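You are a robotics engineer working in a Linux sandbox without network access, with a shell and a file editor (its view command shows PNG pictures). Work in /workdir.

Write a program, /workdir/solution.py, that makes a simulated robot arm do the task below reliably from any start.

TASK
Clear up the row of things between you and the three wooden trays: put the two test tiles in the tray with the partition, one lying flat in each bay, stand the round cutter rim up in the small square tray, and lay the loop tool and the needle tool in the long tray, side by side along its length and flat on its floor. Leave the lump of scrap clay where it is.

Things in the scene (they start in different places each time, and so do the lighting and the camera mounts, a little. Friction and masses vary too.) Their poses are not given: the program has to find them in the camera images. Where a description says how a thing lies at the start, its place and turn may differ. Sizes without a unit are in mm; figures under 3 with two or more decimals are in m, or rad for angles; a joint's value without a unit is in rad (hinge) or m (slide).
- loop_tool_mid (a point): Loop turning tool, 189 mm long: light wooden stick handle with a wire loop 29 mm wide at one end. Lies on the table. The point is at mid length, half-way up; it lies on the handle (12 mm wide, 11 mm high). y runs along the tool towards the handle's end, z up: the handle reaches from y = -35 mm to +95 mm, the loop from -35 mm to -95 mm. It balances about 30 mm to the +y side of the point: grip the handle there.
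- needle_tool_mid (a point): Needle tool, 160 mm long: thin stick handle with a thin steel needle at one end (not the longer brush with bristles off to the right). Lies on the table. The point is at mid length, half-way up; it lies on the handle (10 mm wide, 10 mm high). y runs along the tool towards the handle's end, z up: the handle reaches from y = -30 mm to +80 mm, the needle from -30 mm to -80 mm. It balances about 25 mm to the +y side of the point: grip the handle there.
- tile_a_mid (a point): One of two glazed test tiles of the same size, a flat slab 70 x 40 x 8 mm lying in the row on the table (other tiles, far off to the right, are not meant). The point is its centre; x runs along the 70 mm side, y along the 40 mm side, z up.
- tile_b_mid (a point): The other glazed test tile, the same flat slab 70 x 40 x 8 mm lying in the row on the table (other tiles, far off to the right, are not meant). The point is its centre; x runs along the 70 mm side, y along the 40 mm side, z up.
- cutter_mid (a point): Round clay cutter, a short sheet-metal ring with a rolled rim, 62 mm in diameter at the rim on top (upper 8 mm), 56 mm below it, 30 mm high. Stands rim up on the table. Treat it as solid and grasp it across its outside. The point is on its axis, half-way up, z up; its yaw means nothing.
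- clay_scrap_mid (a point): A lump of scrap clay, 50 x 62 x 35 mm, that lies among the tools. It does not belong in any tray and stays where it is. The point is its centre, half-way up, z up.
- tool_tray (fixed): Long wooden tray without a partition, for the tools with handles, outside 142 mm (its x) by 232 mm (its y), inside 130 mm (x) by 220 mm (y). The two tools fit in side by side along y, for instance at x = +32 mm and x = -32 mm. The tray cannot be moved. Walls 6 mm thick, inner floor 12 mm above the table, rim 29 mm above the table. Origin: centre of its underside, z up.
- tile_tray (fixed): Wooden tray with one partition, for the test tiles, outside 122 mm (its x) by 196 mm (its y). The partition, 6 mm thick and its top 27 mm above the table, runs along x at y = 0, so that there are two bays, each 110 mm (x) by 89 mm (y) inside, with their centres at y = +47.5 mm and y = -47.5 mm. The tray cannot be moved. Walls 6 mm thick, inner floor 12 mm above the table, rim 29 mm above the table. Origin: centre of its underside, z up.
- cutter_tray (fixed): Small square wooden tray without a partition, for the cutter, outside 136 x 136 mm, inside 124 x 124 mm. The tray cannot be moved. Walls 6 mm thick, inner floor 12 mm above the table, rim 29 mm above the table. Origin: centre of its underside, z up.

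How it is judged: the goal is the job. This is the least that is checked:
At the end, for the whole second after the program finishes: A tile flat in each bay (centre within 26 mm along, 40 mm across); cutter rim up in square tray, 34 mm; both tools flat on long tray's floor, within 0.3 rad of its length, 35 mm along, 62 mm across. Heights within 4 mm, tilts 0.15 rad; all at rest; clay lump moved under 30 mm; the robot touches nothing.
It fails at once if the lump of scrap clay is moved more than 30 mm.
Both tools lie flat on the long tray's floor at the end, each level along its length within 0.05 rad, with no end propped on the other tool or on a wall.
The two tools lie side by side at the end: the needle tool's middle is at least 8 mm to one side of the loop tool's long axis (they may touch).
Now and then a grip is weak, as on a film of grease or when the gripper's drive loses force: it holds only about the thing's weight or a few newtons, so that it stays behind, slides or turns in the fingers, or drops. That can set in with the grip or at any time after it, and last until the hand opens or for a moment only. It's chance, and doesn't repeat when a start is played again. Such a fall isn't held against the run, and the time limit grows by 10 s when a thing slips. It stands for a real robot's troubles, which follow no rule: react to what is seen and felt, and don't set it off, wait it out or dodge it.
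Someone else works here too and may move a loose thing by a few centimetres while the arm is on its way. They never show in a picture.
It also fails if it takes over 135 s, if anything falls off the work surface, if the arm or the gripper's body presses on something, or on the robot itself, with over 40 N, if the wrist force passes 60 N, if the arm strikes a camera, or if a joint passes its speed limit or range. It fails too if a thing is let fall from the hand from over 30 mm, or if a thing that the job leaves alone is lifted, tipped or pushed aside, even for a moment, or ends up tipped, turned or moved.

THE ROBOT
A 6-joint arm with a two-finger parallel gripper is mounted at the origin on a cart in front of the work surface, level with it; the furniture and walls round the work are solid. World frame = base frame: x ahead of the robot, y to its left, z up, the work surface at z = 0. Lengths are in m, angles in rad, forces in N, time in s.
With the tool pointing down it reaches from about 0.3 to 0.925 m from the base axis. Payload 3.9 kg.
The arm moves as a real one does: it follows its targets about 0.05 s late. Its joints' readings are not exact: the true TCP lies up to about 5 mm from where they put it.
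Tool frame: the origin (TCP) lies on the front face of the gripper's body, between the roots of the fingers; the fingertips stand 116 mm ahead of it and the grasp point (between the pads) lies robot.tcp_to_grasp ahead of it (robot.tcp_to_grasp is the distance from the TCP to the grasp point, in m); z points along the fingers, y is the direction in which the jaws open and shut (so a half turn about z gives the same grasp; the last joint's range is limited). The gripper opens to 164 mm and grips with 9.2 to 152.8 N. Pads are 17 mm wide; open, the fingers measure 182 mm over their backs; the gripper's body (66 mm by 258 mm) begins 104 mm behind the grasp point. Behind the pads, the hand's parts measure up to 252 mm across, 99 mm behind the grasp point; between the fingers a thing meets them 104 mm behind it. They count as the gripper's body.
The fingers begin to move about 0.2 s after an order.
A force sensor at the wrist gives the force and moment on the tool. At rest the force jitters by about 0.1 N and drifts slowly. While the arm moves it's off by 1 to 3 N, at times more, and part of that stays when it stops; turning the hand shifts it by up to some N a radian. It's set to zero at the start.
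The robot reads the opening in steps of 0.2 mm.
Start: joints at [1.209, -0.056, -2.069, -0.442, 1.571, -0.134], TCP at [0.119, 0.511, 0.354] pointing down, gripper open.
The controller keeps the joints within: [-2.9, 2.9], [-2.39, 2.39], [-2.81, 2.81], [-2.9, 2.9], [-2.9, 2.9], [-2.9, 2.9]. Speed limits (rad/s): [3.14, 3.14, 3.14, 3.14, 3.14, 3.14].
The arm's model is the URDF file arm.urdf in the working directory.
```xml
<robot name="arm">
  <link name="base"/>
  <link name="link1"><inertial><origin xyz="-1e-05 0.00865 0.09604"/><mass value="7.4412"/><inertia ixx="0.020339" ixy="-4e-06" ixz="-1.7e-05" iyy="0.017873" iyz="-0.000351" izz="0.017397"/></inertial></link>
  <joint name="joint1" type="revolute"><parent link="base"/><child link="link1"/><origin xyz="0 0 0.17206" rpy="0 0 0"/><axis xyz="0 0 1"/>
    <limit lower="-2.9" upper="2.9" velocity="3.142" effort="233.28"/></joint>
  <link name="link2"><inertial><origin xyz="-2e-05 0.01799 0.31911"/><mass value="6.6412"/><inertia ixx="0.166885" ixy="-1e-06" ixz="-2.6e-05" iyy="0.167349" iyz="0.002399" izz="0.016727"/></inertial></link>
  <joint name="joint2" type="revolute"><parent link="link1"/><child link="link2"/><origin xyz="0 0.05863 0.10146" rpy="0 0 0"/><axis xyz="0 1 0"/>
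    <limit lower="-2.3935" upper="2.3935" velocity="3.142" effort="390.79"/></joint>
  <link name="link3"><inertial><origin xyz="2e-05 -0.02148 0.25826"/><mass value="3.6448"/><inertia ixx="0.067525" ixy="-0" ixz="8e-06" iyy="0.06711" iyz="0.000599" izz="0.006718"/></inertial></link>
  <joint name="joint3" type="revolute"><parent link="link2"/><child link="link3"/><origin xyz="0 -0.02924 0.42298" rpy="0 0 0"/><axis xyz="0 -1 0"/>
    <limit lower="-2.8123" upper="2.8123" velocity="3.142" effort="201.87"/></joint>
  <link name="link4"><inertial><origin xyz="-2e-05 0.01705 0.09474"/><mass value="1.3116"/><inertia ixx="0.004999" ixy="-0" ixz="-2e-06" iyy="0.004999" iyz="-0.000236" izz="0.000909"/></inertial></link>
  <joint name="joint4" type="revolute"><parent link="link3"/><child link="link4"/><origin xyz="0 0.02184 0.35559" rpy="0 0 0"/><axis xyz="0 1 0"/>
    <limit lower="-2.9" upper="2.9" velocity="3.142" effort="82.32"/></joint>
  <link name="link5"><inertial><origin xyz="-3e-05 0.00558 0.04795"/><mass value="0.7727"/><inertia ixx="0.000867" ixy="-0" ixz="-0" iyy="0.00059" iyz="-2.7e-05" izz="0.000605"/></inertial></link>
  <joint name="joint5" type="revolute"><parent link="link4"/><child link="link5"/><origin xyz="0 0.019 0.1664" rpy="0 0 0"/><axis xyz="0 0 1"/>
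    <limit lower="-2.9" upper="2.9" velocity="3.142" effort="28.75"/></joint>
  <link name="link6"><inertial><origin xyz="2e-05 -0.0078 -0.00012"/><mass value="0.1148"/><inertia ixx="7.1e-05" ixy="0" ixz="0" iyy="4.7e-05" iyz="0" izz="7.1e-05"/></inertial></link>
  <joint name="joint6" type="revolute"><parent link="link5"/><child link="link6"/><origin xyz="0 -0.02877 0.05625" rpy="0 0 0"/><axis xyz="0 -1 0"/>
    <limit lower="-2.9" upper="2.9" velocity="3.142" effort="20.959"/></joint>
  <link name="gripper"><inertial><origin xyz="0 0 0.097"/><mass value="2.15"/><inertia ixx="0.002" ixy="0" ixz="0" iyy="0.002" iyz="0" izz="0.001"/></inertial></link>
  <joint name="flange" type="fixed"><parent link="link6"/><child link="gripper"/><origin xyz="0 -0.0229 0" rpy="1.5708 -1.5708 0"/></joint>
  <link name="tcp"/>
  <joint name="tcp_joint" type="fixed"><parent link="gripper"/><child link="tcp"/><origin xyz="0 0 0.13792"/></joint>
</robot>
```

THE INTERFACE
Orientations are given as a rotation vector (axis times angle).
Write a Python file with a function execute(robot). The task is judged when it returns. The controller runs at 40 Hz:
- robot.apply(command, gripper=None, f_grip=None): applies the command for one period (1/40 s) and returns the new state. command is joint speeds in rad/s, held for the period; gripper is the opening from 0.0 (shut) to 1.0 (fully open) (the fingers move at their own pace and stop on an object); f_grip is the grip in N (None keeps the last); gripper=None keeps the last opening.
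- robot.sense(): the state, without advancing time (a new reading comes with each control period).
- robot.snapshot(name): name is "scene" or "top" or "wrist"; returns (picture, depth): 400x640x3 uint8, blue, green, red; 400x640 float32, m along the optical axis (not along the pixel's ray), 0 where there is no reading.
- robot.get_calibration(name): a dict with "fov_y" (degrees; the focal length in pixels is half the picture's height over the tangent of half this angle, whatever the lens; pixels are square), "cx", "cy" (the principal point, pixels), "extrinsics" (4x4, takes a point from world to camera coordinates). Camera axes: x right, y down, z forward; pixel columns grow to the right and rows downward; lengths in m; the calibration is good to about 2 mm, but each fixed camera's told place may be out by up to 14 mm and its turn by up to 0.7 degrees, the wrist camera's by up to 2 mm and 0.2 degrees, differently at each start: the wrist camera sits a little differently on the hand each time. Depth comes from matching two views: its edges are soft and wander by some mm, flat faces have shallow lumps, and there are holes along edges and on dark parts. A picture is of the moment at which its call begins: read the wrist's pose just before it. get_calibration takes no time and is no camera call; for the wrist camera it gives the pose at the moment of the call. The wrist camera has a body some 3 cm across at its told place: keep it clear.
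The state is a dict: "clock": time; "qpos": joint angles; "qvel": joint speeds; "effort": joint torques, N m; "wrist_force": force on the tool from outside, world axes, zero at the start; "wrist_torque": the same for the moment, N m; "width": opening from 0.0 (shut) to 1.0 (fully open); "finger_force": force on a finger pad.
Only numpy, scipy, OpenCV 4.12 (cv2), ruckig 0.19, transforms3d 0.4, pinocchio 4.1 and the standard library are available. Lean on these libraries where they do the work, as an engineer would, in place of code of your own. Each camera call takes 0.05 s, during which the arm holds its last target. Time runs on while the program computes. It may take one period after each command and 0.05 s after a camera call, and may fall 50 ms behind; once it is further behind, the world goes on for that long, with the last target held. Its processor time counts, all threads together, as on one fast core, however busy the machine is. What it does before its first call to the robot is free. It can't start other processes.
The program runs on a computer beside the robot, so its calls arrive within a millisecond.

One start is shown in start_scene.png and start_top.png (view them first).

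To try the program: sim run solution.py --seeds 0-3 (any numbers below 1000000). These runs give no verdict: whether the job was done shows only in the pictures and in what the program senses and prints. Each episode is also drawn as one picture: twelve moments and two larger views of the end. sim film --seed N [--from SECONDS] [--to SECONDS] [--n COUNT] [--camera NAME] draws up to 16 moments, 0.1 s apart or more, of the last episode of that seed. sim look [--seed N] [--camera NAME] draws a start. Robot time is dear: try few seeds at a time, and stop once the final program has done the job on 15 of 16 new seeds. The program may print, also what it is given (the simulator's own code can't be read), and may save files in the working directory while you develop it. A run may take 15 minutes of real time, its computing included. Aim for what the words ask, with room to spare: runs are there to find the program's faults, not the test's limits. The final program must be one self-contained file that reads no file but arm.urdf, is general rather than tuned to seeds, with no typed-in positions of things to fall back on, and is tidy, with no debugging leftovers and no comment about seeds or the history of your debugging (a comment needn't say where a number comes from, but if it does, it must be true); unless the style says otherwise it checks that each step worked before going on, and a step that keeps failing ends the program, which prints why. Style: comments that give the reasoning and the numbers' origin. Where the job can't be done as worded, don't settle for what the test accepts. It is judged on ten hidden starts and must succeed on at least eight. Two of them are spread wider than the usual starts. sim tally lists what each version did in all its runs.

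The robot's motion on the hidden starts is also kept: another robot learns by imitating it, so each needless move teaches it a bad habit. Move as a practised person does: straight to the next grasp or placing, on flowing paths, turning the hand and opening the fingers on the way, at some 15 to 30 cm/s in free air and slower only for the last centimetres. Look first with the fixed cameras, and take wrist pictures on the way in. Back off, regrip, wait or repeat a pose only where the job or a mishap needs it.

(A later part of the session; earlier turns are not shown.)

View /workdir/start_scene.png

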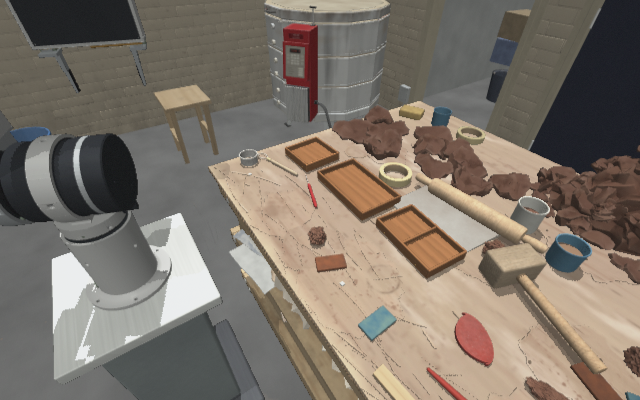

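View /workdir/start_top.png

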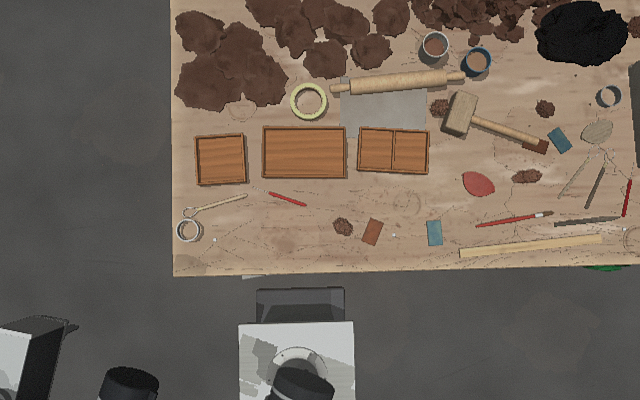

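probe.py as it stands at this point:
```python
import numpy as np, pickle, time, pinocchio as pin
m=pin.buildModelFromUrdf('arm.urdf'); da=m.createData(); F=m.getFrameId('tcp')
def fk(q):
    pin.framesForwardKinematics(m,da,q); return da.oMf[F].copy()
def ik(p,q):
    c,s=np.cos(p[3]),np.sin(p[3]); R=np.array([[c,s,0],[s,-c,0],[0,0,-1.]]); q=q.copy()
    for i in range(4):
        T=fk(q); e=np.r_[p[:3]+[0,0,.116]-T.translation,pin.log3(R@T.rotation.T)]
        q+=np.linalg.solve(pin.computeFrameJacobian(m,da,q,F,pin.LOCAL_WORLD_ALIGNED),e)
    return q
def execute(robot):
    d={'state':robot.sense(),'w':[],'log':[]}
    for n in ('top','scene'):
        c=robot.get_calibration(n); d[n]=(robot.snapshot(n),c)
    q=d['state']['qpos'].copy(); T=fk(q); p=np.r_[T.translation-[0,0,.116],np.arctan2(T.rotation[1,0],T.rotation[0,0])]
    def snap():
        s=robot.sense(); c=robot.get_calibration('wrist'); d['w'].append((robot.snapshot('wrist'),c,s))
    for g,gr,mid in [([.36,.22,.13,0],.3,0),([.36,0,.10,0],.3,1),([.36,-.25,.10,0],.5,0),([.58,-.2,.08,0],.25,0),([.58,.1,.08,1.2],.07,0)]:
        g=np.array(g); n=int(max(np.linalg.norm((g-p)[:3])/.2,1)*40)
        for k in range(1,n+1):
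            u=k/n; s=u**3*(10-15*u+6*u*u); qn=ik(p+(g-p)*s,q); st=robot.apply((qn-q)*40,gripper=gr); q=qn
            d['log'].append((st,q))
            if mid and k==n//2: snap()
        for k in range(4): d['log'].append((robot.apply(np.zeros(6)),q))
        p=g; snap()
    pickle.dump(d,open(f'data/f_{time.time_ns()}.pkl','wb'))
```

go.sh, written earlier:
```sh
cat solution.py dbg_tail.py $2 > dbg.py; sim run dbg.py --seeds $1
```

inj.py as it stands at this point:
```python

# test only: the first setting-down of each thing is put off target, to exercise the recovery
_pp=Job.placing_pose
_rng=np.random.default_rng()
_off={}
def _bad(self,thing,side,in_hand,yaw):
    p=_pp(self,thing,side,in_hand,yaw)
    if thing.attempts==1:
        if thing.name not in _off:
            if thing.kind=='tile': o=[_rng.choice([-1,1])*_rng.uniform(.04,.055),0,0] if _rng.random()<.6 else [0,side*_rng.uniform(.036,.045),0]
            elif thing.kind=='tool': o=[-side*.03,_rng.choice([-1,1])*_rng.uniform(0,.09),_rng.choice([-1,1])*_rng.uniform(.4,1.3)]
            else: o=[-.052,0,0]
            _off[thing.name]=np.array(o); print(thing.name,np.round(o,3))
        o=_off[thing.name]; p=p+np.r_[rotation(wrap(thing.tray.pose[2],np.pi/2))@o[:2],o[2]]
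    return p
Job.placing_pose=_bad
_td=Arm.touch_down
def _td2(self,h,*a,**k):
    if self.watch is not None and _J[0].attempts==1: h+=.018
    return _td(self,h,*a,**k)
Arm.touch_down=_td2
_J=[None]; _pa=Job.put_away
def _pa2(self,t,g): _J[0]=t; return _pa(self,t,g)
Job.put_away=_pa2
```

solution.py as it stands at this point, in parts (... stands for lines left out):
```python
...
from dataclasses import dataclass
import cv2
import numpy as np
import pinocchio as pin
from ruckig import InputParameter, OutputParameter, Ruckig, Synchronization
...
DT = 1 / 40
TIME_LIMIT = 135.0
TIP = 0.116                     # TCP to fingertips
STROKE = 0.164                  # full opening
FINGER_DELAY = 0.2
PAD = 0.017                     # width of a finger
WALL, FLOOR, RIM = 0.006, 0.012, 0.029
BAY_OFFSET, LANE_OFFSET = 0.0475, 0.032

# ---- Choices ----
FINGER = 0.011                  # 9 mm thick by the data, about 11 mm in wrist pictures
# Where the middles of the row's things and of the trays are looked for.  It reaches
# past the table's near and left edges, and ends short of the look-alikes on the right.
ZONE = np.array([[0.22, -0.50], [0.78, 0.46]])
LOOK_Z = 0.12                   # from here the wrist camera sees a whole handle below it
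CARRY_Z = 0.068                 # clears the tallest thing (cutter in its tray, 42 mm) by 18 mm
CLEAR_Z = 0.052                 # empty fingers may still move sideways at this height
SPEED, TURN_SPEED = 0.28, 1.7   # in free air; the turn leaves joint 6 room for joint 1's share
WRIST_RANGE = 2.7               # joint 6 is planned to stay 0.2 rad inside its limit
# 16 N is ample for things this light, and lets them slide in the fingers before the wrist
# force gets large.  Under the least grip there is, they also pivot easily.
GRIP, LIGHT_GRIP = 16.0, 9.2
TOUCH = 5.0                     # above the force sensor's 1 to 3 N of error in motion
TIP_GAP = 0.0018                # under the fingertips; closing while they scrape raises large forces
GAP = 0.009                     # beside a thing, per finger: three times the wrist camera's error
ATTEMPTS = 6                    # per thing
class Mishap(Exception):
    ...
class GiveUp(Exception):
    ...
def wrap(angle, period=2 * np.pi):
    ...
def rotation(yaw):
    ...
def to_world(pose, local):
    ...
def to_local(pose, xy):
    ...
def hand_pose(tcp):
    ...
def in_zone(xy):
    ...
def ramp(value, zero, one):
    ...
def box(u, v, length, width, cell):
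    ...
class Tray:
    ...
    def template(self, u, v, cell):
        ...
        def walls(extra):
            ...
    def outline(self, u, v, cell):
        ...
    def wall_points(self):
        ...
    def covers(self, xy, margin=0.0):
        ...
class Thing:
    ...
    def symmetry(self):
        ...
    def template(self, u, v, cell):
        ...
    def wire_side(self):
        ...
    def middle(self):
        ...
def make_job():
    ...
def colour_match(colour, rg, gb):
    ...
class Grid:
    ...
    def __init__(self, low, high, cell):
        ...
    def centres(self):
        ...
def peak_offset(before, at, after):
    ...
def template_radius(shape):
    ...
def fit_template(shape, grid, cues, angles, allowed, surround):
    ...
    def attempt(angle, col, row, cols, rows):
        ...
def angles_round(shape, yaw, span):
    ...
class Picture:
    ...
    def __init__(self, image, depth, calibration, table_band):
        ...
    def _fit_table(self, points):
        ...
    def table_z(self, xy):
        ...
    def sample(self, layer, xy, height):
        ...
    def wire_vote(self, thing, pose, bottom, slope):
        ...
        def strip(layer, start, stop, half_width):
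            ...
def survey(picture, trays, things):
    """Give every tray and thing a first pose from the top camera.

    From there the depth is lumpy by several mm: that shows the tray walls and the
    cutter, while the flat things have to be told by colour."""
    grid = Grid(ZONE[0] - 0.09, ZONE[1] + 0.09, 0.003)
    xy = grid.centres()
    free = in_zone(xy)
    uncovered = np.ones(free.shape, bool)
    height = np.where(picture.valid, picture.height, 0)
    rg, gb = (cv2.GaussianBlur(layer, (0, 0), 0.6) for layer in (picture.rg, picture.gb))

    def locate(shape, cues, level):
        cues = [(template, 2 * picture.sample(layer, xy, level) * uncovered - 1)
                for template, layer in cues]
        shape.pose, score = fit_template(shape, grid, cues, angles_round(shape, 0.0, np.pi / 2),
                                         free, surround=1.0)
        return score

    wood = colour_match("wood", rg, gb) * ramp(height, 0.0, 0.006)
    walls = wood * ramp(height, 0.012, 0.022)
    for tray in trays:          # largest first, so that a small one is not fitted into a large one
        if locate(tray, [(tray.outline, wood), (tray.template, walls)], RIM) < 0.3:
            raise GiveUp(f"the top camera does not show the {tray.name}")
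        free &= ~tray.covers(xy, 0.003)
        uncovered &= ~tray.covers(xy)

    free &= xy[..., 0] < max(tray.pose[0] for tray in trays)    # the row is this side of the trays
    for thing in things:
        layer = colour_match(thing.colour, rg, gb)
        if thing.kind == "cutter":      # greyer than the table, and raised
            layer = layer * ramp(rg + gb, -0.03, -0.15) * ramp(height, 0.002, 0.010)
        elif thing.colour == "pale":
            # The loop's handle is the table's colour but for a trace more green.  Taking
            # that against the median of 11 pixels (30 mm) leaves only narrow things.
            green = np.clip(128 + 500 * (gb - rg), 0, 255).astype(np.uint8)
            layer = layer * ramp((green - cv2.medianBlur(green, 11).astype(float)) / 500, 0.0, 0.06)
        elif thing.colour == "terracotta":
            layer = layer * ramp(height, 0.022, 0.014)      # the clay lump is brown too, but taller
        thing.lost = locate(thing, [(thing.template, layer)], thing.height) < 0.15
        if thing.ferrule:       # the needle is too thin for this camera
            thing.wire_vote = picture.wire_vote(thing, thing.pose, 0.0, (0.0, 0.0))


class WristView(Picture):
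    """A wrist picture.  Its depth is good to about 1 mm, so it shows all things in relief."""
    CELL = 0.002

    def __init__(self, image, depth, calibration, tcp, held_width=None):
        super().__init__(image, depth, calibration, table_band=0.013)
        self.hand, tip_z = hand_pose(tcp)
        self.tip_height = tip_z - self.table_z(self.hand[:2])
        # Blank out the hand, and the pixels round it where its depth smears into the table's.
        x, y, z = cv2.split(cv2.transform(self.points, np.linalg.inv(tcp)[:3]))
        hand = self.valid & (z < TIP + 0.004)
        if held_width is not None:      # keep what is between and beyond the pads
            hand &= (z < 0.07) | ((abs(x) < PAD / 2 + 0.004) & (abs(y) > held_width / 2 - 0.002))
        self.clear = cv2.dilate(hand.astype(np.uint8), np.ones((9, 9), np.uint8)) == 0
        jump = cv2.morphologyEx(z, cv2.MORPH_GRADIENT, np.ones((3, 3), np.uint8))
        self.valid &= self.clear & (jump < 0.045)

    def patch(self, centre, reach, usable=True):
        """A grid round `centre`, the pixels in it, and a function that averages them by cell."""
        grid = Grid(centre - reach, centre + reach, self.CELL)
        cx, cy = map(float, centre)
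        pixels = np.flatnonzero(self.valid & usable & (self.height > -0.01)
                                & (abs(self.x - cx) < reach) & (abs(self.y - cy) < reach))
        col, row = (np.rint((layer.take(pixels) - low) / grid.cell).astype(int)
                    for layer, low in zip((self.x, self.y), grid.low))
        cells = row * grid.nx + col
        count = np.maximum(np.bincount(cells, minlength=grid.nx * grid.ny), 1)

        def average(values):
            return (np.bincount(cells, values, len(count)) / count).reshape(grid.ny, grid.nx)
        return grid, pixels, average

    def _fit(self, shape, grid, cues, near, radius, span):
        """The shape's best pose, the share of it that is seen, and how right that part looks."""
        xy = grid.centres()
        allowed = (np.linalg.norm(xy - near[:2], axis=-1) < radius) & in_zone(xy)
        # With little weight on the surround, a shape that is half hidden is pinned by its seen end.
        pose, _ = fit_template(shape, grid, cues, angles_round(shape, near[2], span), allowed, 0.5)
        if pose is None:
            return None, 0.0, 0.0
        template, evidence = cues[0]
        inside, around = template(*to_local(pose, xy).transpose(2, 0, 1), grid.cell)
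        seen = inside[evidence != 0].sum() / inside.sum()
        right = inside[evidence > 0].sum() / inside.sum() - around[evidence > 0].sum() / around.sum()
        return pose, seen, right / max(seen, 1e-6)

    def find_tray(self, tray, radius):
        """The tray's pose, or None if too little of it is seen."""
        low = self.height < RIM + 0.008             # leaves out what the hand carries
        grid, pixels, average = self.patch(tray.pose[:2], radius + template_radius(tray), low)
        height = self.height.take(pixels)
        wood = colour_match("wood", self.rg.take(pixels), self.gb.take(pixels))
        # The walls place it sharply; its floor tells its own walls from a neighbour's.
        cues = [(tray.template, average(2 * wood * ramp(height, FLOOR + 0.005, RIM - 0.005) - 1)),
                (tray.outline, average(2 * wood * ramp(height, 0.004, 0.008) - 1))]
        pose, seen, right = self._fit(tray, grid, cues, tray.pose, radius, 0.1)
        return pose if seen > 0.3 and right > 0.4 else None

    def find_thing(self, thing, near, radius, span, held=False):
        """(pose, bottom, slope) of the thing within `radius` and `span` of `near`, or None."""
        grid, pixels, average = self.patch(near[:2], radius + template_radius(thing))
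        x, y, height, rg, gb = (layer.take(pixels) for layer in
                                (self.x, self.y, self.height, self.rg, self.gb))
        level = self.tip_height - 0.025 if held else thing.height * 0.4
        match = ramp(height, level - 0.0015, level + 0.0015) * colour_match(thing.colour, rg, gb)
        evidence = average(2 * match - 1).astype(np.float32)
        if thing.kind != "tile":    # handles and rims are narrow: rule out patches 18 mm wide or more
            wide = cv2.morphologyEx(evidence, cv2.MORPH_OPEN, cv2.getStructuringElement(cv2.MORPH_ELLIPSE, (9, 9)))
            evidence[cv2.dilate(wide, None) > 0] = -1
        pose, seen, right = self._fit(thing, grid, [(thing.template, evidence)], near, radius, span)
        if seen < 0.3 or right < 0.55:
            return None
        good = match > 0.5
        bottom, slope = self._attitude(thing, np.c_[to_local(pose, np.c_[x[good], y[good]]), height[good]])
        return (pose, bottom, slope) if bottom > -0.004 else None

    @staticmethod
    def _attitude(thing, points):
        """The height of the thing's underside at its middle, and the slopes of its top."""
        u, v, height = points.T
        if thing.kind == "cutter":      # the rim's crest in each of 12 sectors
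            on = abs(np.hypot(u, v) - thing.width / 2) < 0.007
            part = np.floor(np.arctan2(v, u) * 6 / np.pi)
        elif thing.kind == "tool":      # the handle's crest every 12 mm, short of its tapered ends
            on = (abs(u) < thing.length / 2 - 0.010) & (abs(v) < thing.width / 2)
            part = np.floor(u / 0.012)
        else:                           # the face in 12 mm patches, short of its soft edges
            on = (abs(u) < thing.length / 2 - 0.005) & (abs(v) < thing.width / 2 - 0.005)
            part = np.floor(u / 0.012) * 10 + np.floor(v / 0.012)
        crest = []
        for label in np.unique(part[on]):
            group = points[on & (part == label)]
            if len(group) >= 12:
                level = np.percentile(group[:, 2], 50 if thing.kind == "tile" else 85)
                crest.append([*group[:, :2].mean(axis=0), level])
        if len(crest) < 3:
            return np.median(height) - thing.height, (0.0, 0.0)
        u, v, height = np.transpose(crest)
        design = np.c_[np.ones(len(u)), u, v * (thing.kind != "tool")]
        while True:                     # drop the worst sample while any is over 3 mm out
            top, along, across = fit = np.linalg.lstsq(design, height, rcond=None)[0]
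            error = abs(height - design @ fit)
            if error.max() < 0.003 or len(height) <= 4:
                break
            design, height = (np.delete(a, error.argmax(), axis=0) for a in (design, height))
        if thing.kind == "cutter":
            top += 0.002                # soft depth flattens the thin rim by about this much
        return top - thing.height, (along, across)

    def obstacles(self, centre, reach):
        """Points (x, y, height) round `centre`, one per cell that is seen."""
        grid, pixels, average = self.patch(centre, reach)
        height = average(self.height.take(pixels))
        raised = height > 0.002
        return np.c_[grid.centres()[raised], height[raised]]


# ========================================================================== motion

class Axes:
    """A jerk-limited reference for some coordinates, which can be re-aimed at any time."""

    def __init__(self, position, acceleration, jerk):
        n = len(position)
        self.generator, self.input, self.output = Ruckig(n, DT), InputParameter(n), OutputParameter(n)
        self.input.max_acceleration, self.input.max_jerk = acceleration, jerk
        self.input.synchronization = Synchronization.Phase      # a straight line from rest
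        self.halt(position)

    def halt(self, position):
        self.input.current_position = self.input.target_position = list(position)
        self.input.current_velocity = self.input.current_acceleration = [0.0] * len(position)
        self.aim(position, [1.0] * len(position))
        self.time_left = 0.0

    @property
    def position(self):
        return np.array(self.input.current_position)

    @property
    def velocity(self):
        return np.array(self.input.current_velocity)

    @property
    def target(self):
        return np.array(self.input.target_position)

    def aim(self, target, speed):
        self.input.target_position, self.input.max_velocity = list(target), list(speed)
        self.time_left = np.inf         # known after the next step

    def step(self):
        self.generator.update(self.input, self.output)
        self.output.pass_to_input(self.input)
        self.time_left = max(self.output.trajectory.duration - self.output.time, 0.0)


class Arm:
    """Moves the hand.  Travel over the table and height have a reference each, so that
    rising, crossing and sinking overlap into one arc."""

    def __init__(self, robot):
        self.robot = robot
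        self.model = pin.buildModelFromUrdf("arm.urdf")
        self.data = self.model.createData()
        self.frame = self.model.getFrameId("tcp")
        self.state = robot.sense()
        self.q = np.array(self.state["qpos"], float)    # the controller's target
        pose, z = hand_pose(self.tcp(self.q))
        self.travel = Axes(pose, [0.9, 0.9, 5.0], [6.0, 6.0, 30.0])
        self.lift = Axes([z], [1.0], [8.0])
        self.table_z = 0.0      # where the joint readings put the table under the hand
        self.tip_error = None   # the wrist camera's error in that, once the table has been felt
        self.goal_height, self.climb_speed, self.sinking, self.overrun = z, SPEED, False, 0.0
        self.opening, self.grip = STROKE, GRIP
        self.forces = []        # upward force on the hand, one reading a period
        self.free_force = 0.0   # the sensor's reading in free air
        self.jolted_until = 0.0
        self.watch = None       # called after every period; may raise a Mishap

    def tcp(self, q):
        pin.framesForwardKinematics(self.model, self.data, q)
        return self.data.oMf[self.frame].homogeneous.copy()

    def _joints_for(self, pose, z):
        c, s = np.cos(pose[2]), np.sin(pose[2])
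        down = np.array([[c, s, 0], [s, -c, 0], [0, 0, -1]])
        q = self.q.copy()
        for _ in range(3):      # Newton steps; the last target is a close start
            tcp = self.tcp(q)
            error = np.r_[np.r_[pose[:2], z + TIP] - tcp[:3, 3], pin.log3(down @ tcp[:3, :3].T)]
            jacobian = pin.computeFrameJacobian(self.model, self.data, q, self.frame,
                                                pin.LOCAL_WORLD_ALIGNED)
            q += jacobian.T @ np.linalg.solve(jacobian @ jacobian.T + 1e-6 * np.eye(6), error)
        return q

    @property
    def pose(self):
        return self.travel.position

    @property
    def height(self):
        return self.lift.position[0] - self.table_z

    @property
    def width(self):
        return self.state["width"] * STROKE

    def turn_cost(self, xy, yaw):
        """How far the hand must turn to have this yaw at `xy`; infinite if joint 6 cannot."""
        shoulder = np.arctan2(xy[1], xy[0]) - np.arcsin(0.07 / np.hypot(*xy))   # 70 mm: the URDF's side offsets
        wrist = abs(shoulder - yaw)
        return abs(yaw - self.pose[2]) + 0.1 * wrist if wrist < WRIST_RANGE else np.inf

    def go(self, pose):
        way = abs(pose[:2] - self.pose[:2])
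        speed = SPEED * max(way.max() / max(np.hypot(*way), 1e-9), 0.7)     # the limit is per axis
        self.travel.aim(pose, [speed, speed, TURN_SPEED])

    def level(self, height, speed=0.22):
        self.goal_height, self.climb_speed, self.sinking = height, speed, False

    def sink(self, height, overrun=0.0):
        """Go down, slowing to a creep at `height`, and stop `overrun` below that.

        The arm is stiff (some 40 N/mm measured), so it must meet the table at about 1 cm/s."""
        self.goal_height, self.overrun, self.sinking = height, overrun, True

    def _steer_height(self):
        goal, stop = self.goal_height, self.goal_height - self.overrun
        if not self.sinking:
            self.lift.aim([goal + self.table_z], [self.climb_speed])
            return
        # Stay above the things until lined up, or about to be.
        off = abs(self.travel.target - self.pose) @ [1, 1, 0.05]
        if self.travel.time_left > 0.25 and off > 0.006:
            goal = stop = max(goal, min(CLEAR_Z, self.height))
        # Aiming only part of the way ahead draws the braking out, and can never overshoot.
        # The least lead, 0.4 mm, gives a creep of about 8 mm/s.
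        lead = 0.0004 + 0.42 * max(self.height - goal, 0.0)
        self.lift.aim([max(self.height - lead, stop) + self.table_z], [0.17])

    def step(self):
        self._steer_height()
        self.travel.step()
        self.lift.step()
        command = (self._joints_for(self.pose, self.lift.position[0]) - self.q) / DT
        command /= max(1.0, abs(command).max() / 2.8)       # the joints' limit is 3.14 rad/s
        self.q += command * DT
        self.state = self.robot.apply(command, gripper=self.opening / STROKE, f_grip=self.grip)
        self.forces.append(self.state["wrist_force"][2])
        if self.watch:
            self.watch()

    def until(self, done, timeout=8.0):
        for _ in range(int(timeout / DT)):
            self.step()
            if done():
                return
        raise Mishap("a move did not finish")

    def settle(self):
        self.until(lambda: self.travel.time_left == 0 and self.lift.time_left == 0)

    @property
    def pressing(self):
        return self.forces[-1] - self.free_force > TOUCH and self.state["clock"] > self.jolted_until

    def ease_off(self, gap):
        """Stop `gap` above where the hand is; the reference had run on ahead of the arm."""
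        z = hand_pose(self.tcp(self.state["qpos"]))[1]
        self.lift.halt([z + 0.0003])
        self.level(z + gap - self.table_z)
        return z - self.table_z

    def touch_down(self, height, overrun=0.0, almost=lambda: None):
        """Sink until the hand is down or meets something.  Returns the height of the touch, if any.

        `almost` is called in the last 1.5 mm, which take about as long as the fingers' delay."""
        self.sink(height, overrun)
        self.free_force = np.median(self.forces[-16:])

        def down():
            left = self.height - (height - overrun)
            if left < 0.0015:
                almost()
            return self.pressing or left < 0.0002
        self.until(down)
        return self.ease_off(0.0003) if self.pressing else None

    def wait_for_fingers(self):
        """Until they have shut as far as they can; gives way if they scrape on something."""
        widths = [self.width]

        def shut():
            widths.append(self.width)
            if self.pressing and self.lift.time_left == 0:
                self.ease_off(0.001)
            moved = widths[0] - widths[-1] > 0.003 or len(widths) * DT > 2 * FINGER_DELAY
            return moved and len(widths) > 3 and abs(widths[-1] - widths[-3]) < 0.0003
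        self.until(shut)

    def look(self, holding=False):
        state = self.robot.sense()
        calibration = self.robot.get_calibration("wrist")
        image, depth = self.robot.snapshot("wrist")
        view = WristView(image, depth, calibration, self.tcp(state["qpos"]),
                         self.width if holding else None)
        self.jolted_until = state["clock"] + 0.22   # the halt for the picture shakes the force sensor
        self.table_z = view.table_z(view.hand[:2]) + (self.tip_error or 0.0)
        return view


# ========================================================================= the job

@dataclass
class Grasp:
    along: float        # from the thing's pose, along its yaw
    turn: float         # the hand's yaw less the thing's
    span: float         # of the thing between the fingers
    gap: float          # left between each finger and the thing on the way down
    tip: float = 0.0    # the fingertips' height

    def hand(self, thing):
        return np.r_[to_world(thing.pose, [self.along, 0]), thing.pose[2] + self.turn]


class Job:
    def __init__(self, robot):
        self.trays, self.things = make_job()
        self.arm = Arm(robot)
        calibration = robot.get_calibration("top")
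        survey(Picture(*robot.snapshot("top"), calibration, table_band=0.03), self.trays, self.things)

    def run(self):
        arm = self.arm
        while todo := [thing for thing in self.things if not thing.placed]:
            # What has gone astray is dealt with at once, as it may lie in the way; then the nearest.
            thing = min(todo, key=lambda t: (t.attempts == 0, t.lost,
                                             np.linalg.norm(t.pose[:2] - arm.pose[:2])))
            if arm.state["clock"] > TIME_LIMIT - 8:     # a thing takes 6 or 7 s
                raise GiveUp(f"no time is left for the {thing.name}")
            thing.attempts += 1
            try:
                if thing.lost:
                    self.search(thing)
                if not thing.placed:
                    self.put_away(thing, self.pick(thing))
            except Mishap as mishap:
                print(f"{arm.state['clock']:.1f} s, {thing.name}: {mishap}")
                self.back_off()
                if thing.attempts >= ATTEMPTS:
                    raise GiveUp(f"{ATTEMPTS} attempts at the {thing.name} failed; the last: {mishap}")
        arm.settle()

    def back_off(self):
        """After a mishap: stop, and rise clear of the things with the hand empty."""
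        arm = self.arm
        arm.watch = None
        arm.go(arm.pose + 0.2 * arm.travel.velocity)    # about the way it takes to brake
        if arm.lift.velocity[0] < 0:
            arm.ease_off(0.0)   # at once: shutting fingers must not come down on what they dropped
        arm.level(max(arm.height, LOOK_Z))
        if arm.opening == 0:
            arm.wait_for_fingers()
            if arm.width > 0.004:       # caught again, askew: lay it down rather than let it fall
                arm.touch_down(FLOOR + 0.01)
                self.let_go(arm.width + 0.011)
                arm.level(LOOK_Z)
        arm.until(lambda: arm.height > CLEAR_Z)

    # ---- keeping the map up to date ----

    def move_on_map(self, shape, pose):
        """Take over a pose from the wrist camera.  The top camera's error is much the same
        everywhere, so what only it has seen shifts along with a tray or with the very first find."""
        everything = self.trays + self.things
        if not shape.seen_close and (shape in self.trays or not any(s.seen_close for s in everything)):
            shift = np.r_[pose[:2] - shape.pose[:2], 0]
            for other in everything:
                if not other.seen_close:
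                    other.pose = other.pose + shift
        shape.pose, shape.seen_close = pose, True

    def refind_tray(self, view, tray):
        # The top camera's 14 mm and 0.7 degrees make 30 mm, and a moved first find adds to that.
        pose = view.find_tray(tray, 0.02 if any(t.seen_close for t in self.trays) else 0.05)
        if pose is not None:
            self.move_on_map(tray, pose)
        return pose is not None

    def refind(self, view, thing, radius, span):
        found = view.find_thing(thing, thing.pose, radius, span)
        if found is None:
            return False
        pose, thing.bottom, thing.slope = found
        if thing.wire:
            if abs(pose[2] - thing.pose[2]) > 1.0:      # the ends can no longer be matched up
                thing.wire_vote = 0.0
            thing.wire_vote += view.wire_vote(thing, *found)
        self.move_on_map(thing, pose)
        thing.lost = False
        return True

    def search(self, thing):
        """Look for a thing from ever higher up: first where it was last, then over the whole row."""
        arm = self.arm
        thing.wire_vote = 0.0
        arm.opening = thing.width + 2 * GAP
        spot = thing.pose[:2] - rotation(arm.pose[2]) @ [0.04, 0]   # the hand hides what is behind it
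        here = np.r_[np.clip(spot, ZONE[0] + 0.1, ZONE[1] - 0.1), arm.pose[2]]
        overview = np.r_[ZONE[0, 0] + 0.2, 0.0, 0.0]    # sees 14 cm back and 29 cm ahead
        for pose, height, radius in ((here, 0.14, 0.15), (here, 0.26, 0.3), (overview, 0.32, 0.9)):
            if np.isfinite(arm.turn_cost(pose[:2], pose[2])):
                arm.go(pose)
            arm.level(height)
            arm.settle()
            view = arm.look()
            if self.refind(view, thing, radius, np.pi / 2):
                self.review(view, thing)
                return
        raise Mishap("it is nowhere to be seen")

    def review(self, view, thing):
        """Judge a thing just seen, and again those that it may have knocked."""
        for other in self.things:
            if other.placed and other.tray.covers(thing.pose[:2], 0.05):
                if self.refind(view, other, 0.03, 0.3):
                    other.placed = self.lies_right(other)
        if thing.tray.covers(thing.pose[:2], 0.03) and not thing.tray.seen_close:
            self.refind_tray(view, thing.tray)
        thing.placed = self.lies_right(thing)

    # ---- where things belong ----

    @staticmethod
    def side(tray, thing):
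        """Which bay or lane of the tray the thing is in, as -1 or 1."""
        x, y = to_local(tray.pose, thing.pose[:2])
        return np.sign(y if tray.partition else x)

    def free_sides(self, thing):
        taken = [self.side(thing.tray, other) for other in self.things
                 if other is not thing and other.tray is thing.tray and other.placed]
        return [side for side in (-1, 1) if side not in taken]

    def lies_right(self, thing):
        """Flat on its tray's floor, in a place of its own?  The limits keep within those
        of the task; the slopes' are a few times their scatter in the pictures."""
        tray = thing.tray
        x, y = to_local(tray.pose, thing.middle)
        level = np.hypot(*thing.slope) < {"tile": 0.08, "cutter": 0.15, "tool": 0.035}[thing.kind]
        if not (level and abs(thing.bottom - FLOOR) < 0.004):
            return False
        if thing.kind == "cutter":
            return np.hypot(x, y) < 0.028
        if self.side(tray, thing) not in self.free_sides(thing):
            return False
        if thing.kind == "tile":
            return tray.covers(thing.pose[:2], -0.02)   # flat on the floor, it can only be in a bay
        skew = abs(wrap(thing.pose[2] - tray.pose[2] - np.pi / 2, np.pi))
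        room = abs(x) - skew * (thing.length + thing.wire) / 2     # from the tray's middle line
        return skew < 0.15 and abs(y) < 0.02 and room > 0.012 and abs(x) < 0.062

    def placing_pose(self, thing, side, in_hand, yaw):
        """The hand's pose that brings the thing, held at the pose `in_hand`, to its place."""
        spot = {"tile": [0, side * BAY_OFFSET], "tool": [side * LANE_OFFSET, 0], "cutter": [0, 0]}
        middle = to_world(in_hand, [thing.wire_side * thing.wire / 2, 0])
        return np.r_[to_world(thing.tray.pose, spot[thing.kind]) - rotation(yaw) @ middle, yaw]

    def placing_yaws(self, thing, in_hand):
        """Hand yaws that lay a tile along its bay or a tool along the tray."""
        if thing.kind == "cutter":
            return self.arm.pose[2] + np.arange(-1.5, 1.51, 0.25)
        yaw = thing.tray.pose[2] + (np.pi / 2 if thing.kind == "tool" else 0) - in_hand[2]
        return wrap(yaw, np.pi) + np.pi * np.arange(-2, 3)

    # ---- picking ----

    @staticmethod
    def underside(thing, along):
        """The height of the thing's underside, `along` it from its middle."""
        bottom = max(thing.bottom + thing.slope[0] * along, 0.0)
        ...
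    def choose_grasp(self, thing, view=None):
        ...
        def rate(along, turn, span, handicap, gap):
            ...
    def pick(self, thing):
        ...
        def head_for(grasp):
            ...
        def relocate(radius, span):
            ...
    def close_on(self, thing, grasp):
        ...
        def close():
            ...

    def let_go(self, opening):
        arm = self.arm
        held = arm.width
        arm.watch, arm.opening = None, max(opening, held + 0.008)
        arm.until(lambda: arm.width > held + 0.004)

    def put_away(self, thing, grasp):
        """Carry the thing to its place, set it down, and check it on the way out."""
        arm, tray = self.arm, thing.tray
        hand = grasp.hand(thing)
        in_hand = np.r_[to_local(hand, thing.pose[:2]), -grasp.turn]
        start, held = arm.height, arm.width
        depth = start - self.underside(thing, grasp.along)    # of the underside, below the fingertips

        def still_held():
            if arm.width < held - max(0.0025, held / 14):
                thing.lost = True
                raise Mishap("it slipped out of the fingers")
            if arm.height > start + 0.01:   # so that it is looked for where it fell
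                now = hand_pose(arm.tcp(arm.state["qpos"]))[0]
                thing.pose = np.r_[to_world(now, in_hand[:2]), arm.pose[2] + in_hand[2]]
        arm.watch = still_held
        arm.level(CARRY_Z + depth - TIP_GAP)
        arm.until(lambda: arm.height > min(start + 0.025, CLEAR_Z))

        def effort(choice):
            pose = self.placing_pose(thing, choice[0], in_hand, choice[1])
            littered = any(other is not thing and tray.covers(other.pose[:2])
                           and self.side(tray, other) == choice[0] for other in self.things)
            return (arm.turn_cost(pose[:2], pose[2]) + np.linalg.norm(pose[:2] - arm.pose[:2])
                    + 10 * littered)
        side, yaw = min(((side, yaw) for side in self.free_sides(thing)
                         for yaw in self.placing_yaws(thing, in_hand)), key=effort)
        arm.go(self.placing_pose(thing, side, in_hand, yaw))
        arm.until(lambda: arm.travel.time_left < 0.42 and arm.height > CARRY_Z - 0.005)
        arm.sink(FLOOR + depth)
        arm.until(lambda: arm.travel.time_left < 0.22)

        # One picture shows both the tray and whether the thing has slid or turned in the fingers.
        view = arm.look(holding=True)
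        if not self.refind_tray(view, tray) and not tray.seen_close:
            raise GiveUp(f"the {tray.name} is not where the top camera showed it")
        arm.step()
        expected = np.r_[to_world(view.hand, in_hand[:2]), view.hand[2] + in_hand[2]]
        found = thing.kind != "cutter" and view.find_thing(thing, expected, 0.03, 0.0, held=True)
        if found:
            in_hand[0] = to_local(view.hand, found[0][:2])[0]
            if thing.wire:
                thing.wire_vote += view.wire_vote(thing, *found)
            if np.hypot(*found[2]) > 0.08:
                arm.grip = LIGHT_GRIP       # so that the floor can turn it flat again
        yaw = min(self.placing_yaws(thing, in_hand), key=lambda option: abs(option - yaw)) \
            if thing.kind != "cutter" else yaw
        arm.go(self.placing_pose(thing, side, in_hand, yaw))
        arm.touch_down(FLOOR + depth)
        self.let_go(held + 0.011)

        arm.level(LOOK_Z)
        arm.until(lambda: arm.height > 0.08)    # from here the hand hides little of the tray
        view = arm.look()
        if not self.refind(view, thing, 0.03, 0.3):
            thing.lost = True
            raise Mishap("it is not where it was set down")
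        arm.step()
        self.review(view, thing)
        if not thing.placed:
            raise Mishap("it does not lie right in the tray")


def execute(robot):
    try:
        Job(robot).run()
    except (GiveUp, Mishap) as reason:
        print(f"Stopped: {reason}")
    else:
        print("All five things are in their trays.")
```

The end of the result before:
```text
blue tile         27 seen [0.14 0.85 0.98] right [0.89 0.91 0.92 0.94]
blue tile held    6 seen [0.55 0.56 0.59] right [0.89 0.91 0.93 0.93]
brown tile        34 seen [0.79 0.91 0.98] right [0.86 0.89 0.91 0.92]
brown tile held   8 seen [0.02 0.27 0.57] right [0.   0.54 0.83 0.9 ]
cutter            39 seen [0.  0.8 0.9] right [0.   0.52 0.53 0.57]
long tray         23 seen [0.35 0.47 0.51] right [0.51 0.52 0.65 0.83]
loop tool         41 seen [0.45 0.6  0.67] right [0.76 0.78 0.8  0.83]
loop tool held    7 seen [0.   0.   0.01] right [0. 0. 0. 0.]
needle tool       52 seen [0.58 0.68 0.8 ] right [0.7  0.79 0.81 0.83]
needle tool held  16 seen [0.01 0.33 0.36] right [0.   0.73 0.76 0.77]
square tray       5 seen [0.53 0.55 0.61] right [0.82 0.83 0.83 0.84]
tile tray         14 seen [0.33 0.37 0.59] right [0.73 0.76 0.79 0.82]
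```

```bash
cd /workdir; grep -H "held" data/*.txt old/*.txt | grep -E "loop|None" | cut -c1-150; cat > t8.py <<'E'
import glob,re,numpy as np,solution as S,pickle,cv2
from probe import fk
f=S.WristView._fit; out=[]
def g(self,shape,grid,cues,*a):
    r=f(self,shape,grid,cues,*a); print(r); out.append(np.hstack([cv2.resize(im[60:260,200:400],(400,400)),cv2.resize(cv2.cvtColor((cues[0][1]*127+127).astype('u1'),8),(400,400),interpolation=0)])); return r
S.WristView._fit=g
tr,th=S.make_job(); N={x.name:x for x in th}
for txt in glob.glob('data/r_*.txt'):
    views=sorted(glob.glob(txt[:-4]+'_*.view')); ts=np.array([float(v[-11:-5]) for v in views])
    for l in open(txt):
        m=re.match(r'\s*([\d.]+) find_thing \d+ms (.*?) \{.held.*None',l)
        if m:
            n,(im,dep),c,s=pickle.load(open(views[np.searchsorted(ts,float(m[1]))-1],'rb'))
            v=S.WristView(im,dep,c,fk(s['qpos']).homogeneous,s['width']*.164); v.find_thing(N[m[2]],v.hand,.03,0,True)
out=out[:8]; out+= [out[0]*0]*(len(out)%2)
cv2.imwrite('m.png',np.vstack([np.hstack(out[i:i+2]) for i in range(0,len(out),2)]))
E
python3 t8.py
```

View /workdir/m.png

```text
data/r_4656653249016.txt: 21.93 find_thing 5ms loop tool {'held': True} tip 66 None
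data/r_4656653249016.txt: 26.18 find_thing 5ms loop tool {'held': True} tip 66 [589.3 194.   85.9] d[0.4 0.7 0. ] b 61.7 [-0.018  0.   ]
data/r_4656654622987.txt:  7.03 find_thing 5ms loop tool {'held': True} tip 65 None
data/r_4656654622987.txt: 11.15 find_thing 5ms loop tool {'held': True} tip 65 None
data/r_4656654622987.txt: 17.43 find_thing 4ms needle tool {'held': True} tip 65 None
data/r_4656832175144.txt: 22.61 find_thing 4ms loop tool {'held': True} tip 64 None
data/r_4656832175144.txt: 27.11 find_thing 4ms loop tool {'held': True} tip 64 None
old/r_4543248092862.txt:  7.38 find_thing 6ms loop tool {'held': True} tip 65 None
(array([ 0.60738382, -0.24969394, -0.85567113]), np.float64(0.2505200517289238), np.float64(0.8700929213266604))
(array([ 0.60235127, -0.30390343, -1.45240984]), np.float64(0.28928921428272236), np.float64(0.8108180023275762))
(array([ 0.62292413, -0.28759329, -0.37038705]), np.float64(0.2902750775614152), np.float64(0.7694446939130598))
(array([ 0.60420222,  0.19356265, -2.29445037]), np.float64(0.3052349268846391), np.float64(0.8384546373963025))
(array([ 0.55052489,  0.21789272, -0.43463046]), np.float64(0.27078155205177795), np.float64(0.8824766176916237))
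(array([ 0.58871268,  0.17536142, -1.49958577]), np.float64(0.31442475501778416), np.float64(0.8459943897328196))
```

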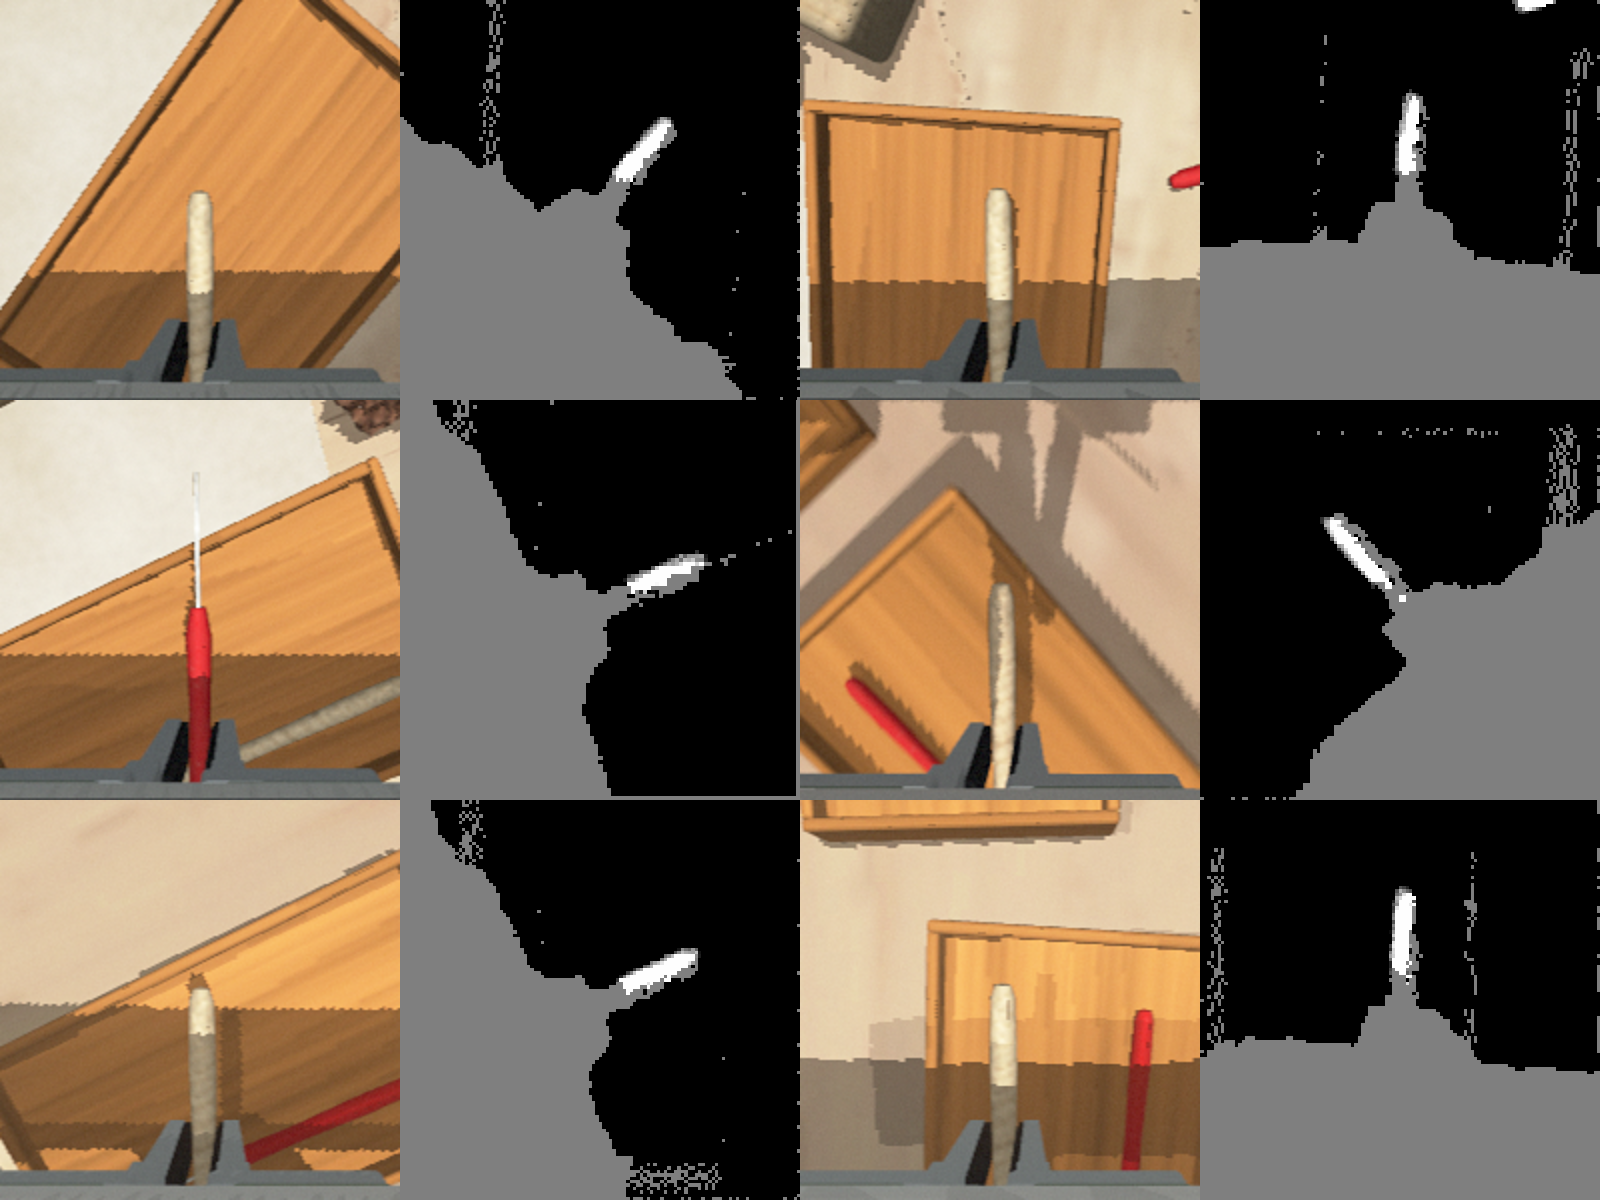

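```bash
cd /workdir; python3 - <<'E'
s=open('solution.py').read()
def rep(a,b):
    global s
    assert s.count(a)==1,a
    s=s.replace(a,b)
rep("level = self.tip_height - 0.025 if held else thing.height * 0.4","level = 0.02 if held else 0.4 * thing.height")
rep('''        if seen < 0.3 or right < 0.55:
''','''        # In sample pictures the thin rim rated 0.5 to 0.6 and the rest 0.7 or more, and of a
        # handle in the fingers only a quarter showed.
        if seen < (0.15 if held else 0.3) or right < (0.33 if thing.kind == "cutter" else 0.55):
''')
rep("return pose if seen > 0.3 and right > 0.4 else None","return pose if seen > 0.25 and right > 0.4 else None")
rep('''            wide = cv2.morphologyEx(evidence, cv2.MORPH_OPEN, cv2.getStructuringElement(cv2.MORPH_ELLIPSE, (9, 9)))
''','''            disc = cv2.getStructuringElement(cv2.MORPH_ELLIPSE, (9, 9))
            wide = cv2.morphologyEx(evidence, cv2.MORPH_OPEN, disc)
''')
a=s.index('    def put_away(self'); b=s.index('def execute(robot)')
s=s[:a]+'''    def put_away(self, thing, grasp):
        """Carry the thing to its place, set it down, and check it on the way out."""
        arm = self.arm
        in_hand = np.r_[to_local(grasp.hand(thing), thing.pose[:2]), -grasp.turn]
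        start, held = arm.height, arm.width
        depth = start - self.underside(thing, grasp.along)      # of the underside, below the fingertips

        def still_held():
            if arm.width < held - max(0.0025, held / 14):
                thing.lost = True
                raise Mishap("it slipped out of the fingers")
            if arm.height > start + 0.01:   # so that it is looked for where it fell
                now = hand_pose(arm.tcp(arm.state["qpos"]))[0]
                thing.pose = np.r_[to_world(now, in_hand[:2]), arm.pose[2] + in_hand[2]]
        arm.watch = still_held
        arm.level(CARRY_Z + depth)
        arm.until(lambda: arm.height > min(start + 0.025, CLEAR_Z))

        side, turn = self.choose_place(thing, in_hand)
        arm.go(self.placing_pose(thing, in_hand, side, turn))
        arm.until(lambda: arm.travel.time_left < 0.42 and arm.height > CARRY_Z - 0.005)
        arm.sink(FLOOR + depth)
        arm.until(lambda: arm.travel.time_left < 0.22)
        view = self.look_at_tray(thing.tray)
        if thing.kind != "cutter":          # it hangs from its rim, and its tray has room to spare
            self.check_hold(view, thing, in_hand)
        arm.go(self.placing_pose(thing, in_hand, side, turn))
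        arm.touch_down(FLOOR + depth)
        self.let_go(held + 0.011)           # no wider, with the walls so near

        arm.level(LOOK_Z)
        arm.until(lambda: arm.height > 0.08)    # from here the hand hides little of the tray
        view = arm.look()
        if not self.refind(view, thing, 0.03, 0.3):
            thing.lost = True
            raise Mishap("it is not where it was set down")
        arm.step()
        self.review(view, thing)
        if not thing.placed:
            raise Mishap("it does not lie right in the tray")

    def look_at_tray(self, tray):
        """Measure the tray under the loaded hand; from higher up if too much of it is hidden."""
        arm = self.arm
        view = arm.look(holding=True)
        if not self.refind_tray(view, tray) and not tray.seen_close:
            arm.level(LOOK_Z)
            arm.go(np.r_[to_world(arm.pose, [-0.04, 0]), arm.pose[2]])
            arm.settle()
            view = arm.look(holding=True)
            if not self.refind_tray(view, tray):
                raise GiveUp(f"the {tray.name} is not where the top camera showed it")
        arm.step()
        return view

    def check_hold(self, view, thing, in_hand):
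        """Allow for a thing that has slid along the pads or tipped between them."""
        expected = np.r_[to_world(view.hand, in_hand[:2]), view.hand[2] + in_hand[2]]
        found = view.find_thing(thing, expected, 0.03, 0.0, held=True)
        if found is None:       # the fingers still feel it, and it is checked once it is down
            return
        pose, _, slope = found
        in_hand[0] = to_local(view.hand, pose[:2])[0]
        if thing.wire:
            thing.wire_vote += view.wire_vote(thing, *found)
        if np.hypot(*slope) > 0.08:
            self.arm.grip = LIGHT_GRIP      # so that the floor can turn it flat again


'''+s[b:]
a=s.index('    def placing_pose(self'); b=s.index('    # ---- picking')
s=s[:a]+'''    @staticmethod
    def placing_pose(thing, in_hand, side, turn):
        """The hand's pose that centres the thing, held at the pose `in_hand`, in its bay, lane
        or tray.  `turn` is the hand's yaw less the tray's."""
        spot = {"tile": [0, side * BAY_OFFSET], "tool": [side * LANE_OFFSET, 0], "cutter": [0, 0]}
        middle = to_world(in_hand, [thing.wire_side * thing.wire / 2, 0])
        yaw = thing.tray.pose[2] + turn
        return np.r_[to_world(thing.tray.pose, spot[thing.kind]) - rotation(yaw) @ middle, yaw]

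    def choose_place(self, thing, in_hand):
        """The free side and the turn that take the least moving."""
        arm, tray = self.arm, thing.tray
        if thing.kind == "cutter":
            turns = arm.pose[2] - tray.pose[2] + np.arange(-1.5, 1.51, 0.25)
        else:                   # a tile along its bay, a tool along the tray, either way round
            square = wrap((np.pi / 2 if thing.kind == "tool" else 0) - in_hand[2], np.pi)
            turns = square + np.pi * np.arange(-2, 3)

        def effort(choice):
            pose = self.placing_pose(thing, in_hand, *choice)
            littered = any(other is not thing and tray.covers(other.pose[:2])
                           and self.side(tray, other) == choice[0] for other in self.things)
            return (arm.turn_cost(pose[:2], pose[2]) + np.linalg.norm(pose[:2] - arm.pose[:2])
                    + 10 * littered)
        return min(((side, turn) for side in self.free_sides(thing) for turn in turns), key=effort)

'''+s[b:]
rep("CARRY_Z = 0.068                 # clears the tallest thing (cutter in its tray, 42 mm) by 18 mm","CARRY_Z = 0.066                 # a load's underside: 24 mm over the tallest thing, the cutter in its tray")
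open('solution.py','w').write(s)
s=open('inj.py').read()
s=s.replace("def _bad(self,thing,side,in_hand,yaw):\n    p=_pp(self,thing,side,in_hand,yaw)","def _bad(self,thing,in_hand,side,yaw):\n    p=_pp(thing,in_hand,side,yaw)")
open('inj.py','w').write(s)
E
cat > inj2.py <<'E'

# test only: open the fingers once during the first carry of each thing
_pa=Job.put_away; _S={'t':None}; _rng=np.random.default_rng()
def _pa2(self,t,g):
    _S['t']=self.arm.state['clock']+_rng.uniform(.1,1.9) if t.attempts==1 else None
    try: return _pa(self,t,g)
    finally: _S['t']=None
Job.put_away=_pa2
def _HOOK(s,k):
    c=s.sense()['clock']
    if _S['t'] and _S['t']<c<_S['t']+.3:
        _S.setdefault(_S['t'],s.sense()['width']+.015); k=dict(k,gripper=_S[_S['t']])
    return k
E
mv data/r_* old/; bash go.sh 10,13 inj.py;  bash go.sh 14 inj2.py
```

```text
seed 10: ran (50.28 s, 0.41 s of it while the program computed)
  peaks (forces smoothed over 0.04 s; joint_speed as a share of its limit): {'wrist_N': 10.16, 'joint_speed': 0.55}
  printed:
    data/r_4794574147504
    needle tool [ 0.03  -0.017  0.749]
    8.1 s, needle tool: it does not lie right in the tray
    brown tile [0.05 0.   0.  ]
    18.7 s, brown tile: it does not lie right in the tray
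    cutter [-0.052  0.     0.   ]
    27.5 s, cutter: it does not lie right in the tray
    loop tool [-0.03  -0.077  0.661]
    37.2 s, loop tool: it does not lie right in the tray
    blue tile [0.    0.041 0.   ]
    All five things are in their trays.
seed 13: ran (65.69 s, 0.42 s of it while the program computed)
  peaks (forces smoothed over 0.04 s; joint_speed as a share of its limit): {'wrist_N': 25.54, 'joint_speed': 0.55}; upsets: ['tile_a was moved 32 mm at 1.6 s']
  printed:
    data/r_4794578641738
    needle tool [ 0.03  -0.063 -1.244]
    6.9 s, needle tool: it does not lie right in the tray
    blue tile [ 0.    -0.038  0.   ]
    17.6 s, blue tile: it does not lie right in the tray
    29.6 s, blue tile: a move did not finish
    loop tool [-0.03   0.064  1.282]
    42.1 s, loop tool: it does not lie right in the tray
    brown tile [ 0.   -0.04  0.  ]
    cutter [-0.052  0.     0.   ]
    60.1 s, cutter: it does not lie right in the tray
    All five things are in their trays.
seed 10 drawn, picture: /workdir/pics/film_37_10.png
seed 13 drawn, picture: /workdir/pics/film_37_13.png
2 run
seed 14: ran (21.83 s, 0.43 s of it while the program computed)
  peaks (forces smoothed over 0.04 s; joint_speed as a share of its limit): {'wrist_N': 9.25, 'joint_speed': 0.45}
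  printed:
    data/r_4859572928995
    4.4 s, cutter: it slipped out of the fingers
    13.7 s, brown tile: it is not where it was
    14.8 s, brown tile: it is not where it was
    16.3 s, brown tile: it is not where it was
    17.8 s, brown tile: it is not where it was
    19.3 s, brown tile: it is not where it was
    20.5 s, brown tile: it is not where it was
    Stopped: 6 attempts at the brown tile failed; the last: it is not where it was
seed 14 drawn, picture: /workdir/pics/film_38_14.png
1 run
```

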